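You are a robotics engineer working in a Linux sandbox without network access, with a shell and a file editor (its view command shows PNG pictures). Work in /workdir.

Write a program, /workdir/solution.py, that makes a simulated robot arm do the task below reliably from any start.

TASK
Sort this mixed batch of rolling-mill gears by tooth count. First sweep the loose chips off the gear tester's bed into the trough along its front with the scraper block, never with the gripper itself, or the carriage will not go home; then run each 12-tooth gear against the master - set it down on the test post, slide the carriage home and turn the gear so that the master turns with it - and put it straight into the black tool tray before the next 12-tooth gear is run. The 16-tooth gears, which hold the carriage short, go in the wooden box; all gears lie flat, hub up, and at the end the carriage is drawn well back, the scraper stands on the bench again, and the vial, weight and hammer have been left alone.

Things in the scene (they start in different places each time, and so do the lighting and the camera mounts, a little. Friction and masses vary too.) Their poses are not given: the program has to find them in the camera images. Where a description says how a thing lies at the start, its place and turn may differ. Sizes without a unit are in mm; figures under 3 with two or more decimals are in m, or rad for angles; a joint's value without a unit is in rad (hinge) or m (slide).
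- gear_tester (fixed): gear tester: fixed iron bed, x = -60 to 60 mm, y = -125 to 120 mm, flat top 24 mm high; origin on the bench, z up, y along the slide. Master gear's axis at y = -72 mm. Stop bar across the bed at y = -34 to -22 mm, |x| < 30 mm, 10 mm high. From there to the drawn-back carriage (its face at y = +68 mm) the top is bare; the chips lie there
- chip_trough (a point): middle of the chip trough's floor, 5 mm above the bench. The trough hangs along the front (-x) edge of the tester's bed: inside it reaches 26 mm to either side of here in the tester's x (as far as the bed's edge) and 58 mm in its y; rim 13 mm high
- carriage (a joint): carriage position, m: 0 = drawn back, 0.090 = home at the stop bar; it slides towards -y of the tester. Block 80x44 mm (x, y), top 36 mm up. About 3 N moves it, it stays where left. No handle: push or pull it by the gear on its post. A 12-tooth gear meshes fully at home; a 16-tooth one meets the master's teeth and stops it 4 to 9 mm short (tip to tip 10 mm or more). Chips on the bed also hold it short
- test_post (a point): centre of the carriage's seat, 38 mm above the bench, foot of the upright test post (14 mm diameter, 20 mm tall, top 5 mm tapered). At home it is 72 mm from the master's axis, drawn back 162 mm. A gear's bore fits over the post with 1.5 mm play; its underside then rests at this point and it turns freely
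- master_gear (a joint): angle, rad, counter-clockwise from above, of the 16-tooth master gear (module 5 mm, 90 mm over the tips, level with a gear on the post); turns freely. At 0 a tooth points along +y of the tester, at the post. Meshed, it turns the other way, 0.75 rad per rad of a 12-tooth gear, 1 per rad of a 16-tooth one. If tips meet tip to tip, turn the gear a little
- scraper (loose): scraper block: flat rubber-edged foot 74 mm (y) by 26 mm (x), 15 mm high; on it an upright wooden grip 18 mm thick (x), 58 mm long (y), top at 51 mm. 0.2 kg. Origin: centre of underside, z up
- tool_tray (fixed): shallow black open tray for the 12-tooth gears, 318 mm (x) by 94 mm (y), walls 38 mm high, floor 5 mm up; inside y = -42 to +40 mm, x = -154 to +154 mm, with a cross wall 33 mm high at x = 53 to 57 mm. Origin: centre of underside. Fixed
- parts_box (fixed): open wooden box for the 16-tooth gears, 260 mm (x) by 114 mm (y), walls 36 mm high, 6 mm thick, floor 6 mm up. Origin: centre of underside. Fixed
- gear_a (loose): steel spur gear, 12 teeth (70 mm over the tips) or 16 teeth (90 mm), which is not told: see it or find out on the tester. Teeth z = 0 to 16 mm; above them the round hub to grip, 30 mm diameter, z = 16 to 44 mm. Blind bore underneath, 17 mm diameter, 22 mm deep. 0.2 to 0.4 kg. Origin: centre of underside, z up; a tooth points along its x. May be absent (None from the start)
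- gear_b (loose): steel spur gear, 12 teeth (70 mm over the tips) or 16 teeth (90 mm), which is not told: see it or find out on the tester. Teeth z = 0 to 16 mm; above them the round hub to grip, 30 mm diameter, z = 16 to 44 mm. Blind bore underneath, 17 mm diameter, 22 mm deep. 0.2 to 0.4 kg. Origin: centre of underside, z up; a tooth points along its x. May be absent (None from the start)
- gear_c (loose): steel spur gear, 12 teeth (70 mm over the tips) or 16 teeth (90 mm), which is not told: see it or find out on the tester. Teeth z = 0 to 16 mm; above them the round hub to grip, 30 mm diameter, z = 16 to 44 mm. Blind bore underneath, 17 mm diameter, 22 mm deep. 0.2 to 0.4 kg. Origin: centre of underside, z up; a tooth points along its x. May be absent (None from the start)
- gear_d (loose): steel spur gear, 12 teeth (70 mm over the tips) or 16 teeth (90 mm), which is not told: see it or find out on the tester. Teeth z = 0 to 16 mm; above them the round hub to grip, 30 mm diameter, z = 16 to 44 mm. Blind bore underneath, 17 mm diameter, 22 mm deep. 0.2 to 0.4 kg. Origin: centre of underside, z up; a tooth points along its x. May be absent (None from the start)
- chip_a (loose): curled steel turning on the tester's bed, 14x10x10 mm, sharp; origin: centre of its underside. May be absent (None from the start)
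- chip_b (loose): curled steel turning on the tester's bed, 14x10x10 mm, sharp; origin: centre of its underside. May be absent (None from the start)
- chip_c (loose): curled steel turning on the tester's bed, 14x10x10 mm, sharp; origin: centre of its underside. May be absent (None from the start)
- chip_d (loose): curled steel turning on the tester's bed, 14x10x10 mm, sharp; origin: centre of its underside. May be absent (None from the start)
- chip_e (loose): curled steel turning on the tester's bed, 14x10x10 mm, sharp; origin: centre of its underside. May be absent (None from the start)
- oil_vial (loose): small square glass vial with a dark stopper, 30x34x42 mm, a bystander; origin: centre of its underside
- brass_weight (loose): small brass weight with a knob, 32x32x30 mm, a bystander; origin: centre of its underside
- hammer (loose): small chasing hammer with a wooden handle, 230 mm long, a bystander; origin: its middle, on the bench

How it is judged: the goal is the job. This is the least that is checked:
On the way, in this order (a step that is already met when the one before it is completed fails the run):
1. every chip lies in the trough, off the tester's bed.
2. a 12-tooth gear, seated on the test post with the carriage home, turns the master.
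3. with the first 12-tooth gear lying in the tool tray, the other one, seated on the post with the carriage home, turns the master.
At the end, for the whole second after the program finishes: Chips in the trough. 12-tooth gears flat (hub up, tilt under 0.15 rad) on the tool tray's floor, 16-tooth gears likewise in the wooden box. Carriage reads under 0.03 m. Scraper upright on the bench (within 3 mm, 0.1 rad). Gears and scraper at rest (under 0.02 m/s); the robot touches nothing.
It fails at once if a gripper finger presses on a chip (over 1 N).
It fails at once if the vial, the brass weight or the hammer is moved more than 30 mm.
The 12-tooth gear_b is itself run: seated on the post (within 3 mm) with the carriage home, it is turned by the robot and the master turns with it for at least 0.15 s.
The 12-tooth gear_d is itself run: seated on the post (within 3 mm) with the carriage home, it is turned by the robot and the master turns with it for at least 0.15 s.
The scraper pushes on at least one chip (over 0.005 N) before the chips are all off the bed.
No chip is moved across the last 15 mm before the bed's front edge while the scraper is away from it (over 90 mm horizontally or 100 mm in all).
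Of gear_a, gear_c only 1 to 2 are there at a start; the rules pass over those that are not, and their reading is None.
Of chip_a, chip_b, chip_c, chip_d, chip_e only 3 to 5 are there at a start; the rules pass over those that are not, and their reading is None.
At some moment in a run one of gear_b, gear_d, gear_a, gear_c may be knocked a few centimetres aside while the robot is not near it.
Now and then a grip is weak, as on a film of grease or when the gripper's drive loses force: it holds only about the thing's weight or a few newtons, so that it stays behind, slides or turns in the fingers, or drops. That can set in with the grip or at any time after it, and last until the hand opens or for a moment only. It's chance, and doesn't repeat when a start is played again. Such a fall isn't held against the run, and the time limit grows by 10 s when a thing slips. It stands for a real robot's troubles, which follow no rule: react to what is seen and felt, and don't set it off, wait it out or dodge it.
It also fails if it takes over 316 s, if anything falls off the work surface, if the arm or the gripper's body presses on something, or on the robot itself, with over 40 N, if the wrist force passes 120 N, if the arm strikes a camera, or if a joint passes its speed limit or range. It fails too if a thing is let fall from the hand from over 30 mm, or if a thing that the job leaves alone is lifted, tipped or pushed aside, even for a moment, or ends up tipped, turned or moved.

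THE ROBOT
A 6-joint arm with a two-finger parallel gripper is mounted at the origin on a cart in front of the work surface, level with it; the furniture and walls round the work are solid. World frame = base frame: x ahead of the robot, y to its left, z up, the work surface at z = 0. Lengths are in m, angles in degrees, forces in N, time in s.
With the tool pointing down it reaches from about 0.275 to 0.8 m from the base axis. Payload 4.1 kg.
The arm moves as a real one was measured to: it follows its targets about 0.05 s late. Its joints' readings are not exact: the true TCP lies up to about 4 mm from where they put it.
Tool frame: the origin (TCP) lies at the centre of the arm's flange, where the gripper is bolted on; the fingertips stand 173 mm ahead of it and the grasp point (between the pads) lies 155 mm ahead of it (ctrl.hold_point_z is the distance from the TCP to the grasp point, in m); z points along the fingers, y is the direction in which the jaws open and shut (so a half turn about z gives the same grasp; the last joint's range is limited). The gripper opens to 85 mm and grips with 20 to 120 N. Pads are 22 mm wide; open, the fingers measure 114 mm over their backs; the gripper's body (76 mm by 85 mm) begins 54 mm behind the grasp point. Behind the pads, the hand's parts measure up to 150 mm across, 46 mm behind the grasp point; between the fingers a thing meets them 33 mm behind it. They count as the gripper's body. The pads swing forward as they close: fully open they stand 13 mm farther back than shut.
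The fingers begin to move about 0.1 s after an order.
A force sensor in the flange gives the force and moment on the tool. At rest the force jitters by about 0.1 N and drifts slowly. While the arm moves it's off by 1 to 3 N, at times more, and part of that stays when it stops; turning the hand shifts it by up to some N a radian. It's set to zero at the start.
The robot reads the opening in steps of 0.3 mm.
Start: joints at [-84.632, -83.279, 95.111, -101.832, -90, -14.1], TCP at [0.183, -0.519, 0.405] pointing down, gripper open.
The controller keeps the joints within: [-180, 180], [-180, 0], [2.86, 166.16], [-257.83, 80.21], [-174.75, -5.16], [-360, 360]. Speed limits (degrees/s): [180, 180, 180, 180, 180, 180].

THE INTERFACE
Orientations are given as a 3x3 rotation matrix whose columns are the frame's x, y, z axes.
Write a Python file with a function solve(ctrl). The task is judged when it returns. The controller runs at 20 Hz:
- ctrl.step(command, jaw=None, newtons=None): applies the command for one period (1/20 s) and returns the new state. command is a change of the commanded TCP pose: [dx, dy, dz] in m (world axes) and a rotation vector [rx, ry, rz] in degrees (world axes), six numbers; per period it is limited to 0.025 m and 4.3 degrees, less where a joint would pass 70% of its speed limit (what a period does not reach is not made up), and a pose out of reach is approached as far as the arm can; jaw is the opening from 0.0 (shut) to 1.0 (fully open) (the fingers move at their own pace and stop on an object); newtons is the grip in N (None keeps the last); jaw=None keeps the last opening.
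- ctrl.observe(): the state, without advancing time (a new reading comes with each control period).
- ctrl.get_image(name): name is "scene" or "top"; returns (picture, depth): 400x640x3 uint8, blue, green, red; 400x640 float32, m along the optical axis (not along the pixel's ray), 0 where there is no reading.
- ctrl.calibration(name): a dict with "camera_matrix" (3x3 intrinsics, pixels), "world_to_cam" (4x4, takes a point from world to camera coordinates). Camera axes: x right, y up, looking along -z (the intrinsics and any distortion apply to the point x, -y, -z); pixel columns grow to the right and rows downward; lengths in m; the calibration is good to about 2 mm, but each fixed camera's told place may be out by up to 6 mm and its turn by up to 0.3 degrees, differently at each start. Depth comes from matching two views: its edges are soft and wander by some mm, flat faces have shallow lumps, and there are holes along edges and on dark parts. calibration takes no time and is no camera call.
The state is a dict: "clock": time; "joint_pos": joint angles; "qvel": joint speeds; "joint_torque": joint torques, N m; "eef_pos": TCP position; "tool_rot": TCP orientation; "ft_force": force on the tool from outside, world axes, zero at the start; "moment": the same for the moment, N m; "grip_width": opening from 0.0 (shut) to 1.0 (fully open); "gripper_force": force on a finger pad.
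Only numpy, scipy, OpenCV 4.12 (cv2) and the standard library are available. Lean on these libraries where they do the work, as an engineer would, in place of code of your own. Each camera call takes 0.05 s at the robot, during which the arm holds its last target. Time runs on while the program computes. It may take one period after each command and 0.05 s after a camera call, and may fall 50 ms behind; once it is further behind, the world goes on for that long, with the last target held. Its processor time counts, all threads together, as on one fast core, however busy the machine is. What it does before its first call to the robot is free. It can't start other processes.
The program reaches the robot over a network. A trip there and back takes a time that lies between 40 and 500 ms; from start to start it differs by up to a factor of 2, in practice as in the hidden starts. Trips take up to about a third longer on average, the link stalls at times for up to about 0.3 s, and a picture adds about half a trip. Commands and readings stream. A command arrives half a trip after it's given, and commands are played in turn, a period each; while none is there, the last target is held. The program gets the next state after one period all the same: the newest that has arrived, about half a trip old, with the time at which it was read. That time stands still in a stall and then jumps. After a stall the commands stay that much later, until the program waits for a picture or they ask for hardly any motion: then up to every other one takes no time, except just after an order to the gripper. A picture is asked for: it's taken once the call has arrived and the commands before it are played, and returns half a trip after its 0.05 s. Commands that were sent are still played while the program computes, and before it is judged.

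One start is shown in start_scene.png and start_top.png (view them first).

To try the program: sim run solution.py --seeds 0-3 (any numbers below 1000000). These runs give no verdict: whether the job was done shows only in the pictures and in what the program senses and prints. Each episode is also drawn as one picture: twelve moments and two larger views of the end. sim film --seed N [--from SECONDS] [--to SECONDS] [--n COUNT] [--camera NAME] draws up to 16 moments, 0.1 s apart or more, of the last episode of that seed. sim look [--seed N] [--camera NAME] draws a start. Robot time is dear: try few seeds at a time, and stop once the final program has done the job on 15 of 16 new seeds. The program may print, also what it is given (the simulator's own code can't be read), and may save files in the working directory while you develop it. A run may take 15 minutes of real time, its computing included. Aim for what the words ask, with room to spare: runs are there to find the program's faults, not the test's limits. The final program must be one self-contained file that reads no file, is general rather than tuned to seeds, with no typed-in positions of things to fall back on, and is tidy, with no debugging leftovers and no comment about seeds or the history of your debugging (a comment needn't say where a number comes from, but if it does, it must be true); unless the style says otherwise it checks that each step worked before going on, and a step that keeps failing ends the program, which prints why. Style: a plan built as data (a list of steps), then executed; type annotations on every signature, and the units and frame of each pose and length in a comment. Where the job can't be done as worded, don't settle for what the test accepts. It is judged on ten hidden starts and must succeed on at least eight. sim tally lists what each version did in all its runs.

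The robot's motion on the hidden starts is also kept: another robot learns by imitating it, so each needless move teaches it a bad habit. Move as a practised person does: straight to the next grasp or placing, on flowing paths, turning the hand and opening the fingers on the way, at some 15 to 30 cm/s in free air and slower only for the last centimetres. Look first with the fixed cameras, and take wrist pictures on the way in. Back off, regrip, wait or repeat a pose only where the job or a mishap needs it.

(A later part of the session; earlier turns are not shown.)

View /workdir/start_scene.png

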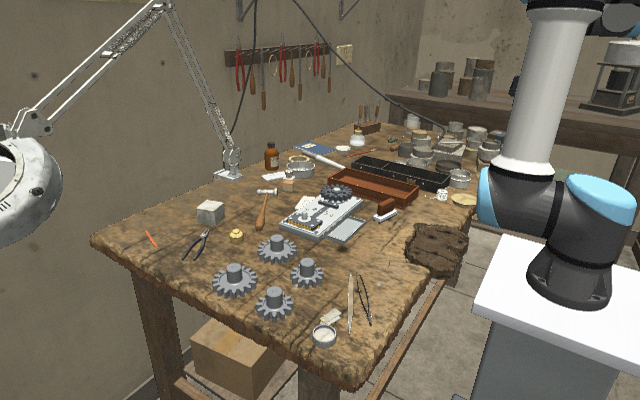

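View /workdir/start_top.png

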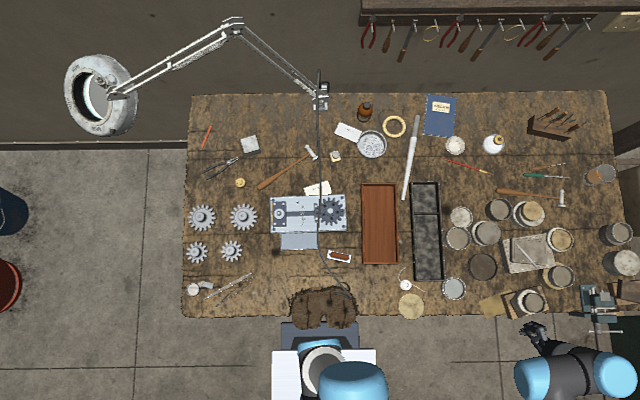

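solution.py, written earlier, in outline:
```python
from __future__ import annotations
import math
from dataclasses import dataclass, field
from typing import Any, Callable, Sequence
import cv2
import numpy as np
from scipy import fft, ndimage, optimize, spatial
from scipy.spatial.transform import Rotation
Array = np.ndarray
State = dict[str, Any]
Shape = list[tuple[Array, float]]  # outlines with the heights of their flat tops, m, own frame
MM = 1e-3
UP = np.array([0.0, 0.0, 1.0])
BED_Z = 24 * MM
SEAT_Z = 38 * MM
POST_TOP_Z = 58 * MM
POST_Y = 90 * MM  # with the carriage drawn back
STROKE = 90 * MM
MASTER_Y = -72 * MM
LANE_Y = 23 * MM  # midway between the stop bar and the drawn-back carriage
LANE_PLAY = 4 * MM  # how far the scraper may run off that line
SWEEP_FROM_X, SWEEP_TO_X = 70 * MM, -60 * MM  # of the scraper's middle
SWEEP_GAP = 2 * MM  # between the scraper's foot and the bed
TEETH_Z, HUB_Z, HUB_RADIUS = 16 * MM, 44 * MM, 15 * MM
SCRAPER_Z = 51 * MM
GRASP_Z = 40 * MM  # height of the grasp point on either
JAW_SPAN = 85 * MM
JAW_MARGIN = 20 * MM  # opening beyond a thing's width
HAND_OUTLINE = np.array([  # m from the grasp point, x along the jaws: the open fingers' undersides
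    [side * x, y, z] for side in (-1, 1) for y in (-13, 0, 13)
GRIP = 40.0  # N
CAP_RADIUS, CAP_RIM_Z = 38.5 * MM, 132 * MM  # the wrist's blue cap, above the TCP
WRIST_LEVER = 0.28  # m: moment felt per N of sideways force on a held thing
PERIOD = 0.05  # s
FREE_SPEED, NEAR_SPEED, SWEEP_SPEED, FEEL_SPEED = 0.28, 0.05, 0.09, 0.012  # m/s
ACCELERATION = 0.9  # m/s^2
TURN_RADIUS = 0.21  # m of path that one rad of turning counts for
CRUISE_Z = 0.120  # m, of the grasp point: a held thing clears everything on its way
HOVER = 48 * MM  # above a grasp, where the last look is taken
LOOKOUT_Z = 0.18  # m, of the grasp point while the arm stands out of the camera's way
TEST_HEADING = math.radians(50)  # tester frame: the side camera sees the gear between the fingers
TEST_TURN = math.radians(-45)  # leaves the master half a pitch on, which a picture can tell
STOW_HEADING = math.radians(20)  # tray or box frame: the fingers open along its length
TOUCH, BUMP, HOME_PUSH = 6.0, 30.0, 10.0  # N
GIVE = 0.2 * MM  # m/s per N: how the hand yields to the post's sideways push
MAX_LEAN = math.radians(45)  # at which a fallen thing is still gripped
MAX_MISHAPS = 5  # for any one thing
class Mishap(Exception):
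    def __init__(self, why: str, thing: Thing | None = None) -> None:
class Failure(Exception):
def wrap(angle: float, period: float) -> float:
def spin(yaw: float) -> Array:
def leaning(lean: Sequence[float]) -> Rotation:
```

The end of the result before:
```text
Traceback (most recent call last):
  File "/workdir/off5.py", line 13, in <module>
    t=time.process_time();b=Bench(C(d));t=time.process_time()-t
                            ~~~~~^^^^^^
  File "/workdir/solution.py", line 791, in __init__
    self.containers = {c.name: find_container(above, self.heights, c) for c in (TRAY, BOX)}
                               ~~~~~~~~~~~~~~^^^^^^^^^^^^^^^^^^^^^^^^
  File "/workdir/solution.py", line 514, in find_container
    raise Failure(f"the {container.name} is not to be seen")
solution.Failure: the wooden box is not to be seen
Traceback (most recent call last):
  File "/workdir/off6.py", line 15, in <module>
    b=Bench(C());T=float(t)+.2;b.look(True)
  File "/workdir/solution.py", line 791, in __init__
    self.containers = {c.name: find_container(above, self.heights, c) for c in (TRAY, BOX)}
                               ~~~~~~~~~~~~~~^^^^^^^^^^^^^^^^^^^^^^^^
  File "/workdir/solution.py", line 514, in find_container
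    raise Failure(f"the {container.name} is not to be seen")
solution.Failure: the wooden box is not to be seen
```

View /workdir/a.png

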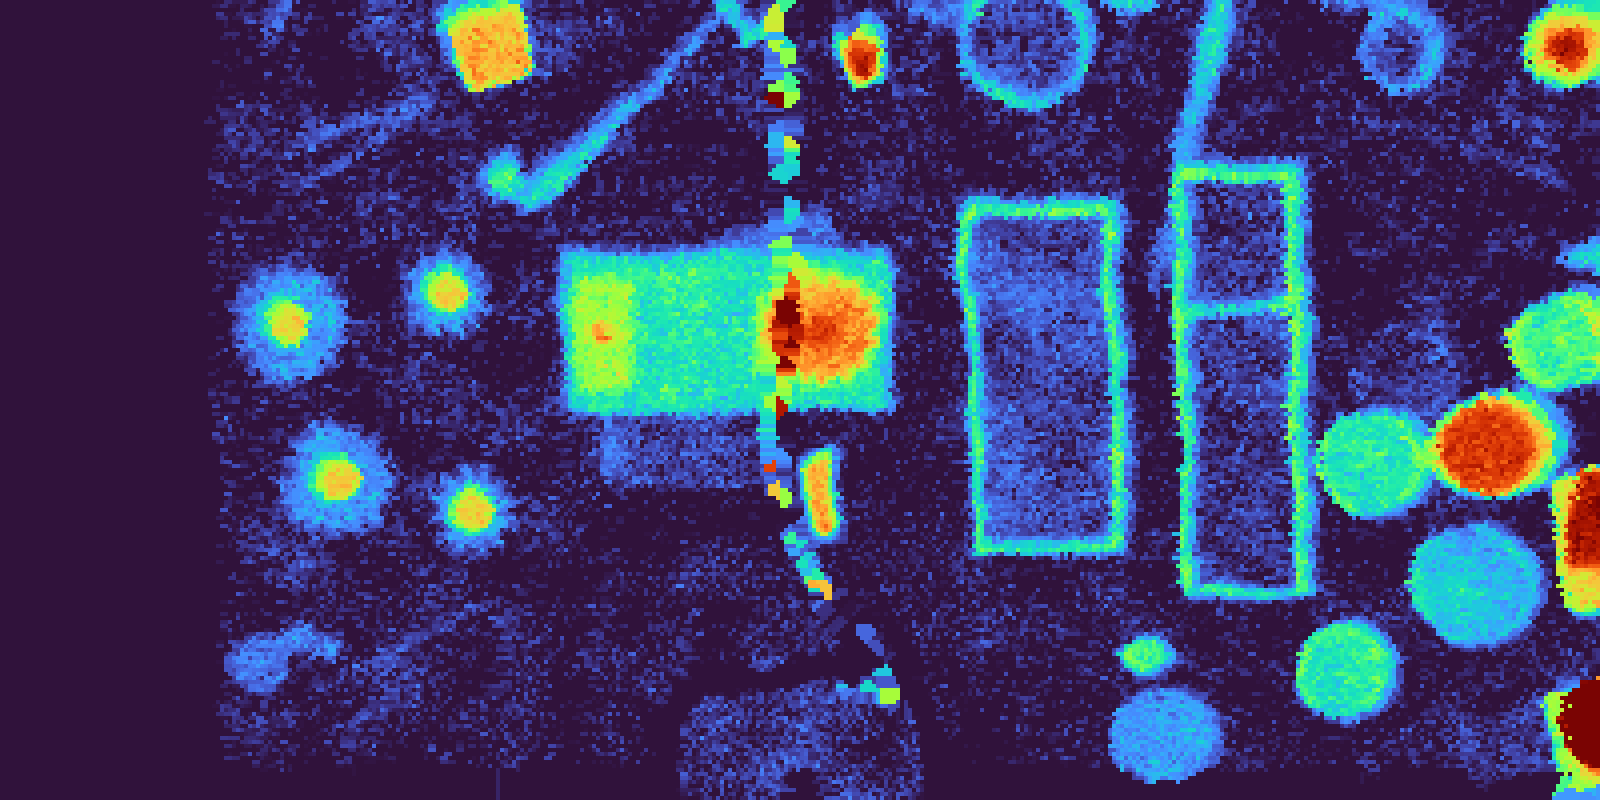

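```bash
cd /workdir; wc -l solution.py; cat > t.py <<'E'
import pickle
from solution import *
class C:
    def __init__(s,d): s.d=d
    def calibration(s,n): return s.d[n+'_cal']
    def get_image(s,n): return s.d[n][0]
o=[]
for s in(0,9):
  d=pickle.load(open(f'data/s{s}.pkl','rb'));c=Camera(C(d),'top');p=c.shoot();c.level(p);H=HeightMap(p)
  o.append(np.hstack([H.z/.07,ridges(H.z)/.016])[::-1]);print(CONTAINER_TEMPLATES[BOX.name].candidates(H,3))
o.append(np.hstack([ridges(Template.draw(c.shape,.05))/.016 for c in(TRAY,BOX)]))
cv2.imwrite('a.png',cv2.resize(cv2.applyColorMap(np.clip(np.vstack(o)*255,0,255).astype(np.uint8),cv2.COLORMAP_TURBO),None,fx=2.4,fy=2.4,interpolation=0))
E
python3 t.py
```

View /workdir/a.png

```text
1336 solution.py
[array([0.312, 0.168, 0.   , 0.   ]), array([0.276, 0.174, 0.   , 0.   ]), array([0.33      , 0.15      , 0.        , 1.57079633])]
[array([0.462     , 0.558     , 0.        , 1.57079633]), array([0.354     , 0.552     , 0.        , 1.57079633]), array([0.462     , 0.474     , 0.        , 1.57079633])]
```

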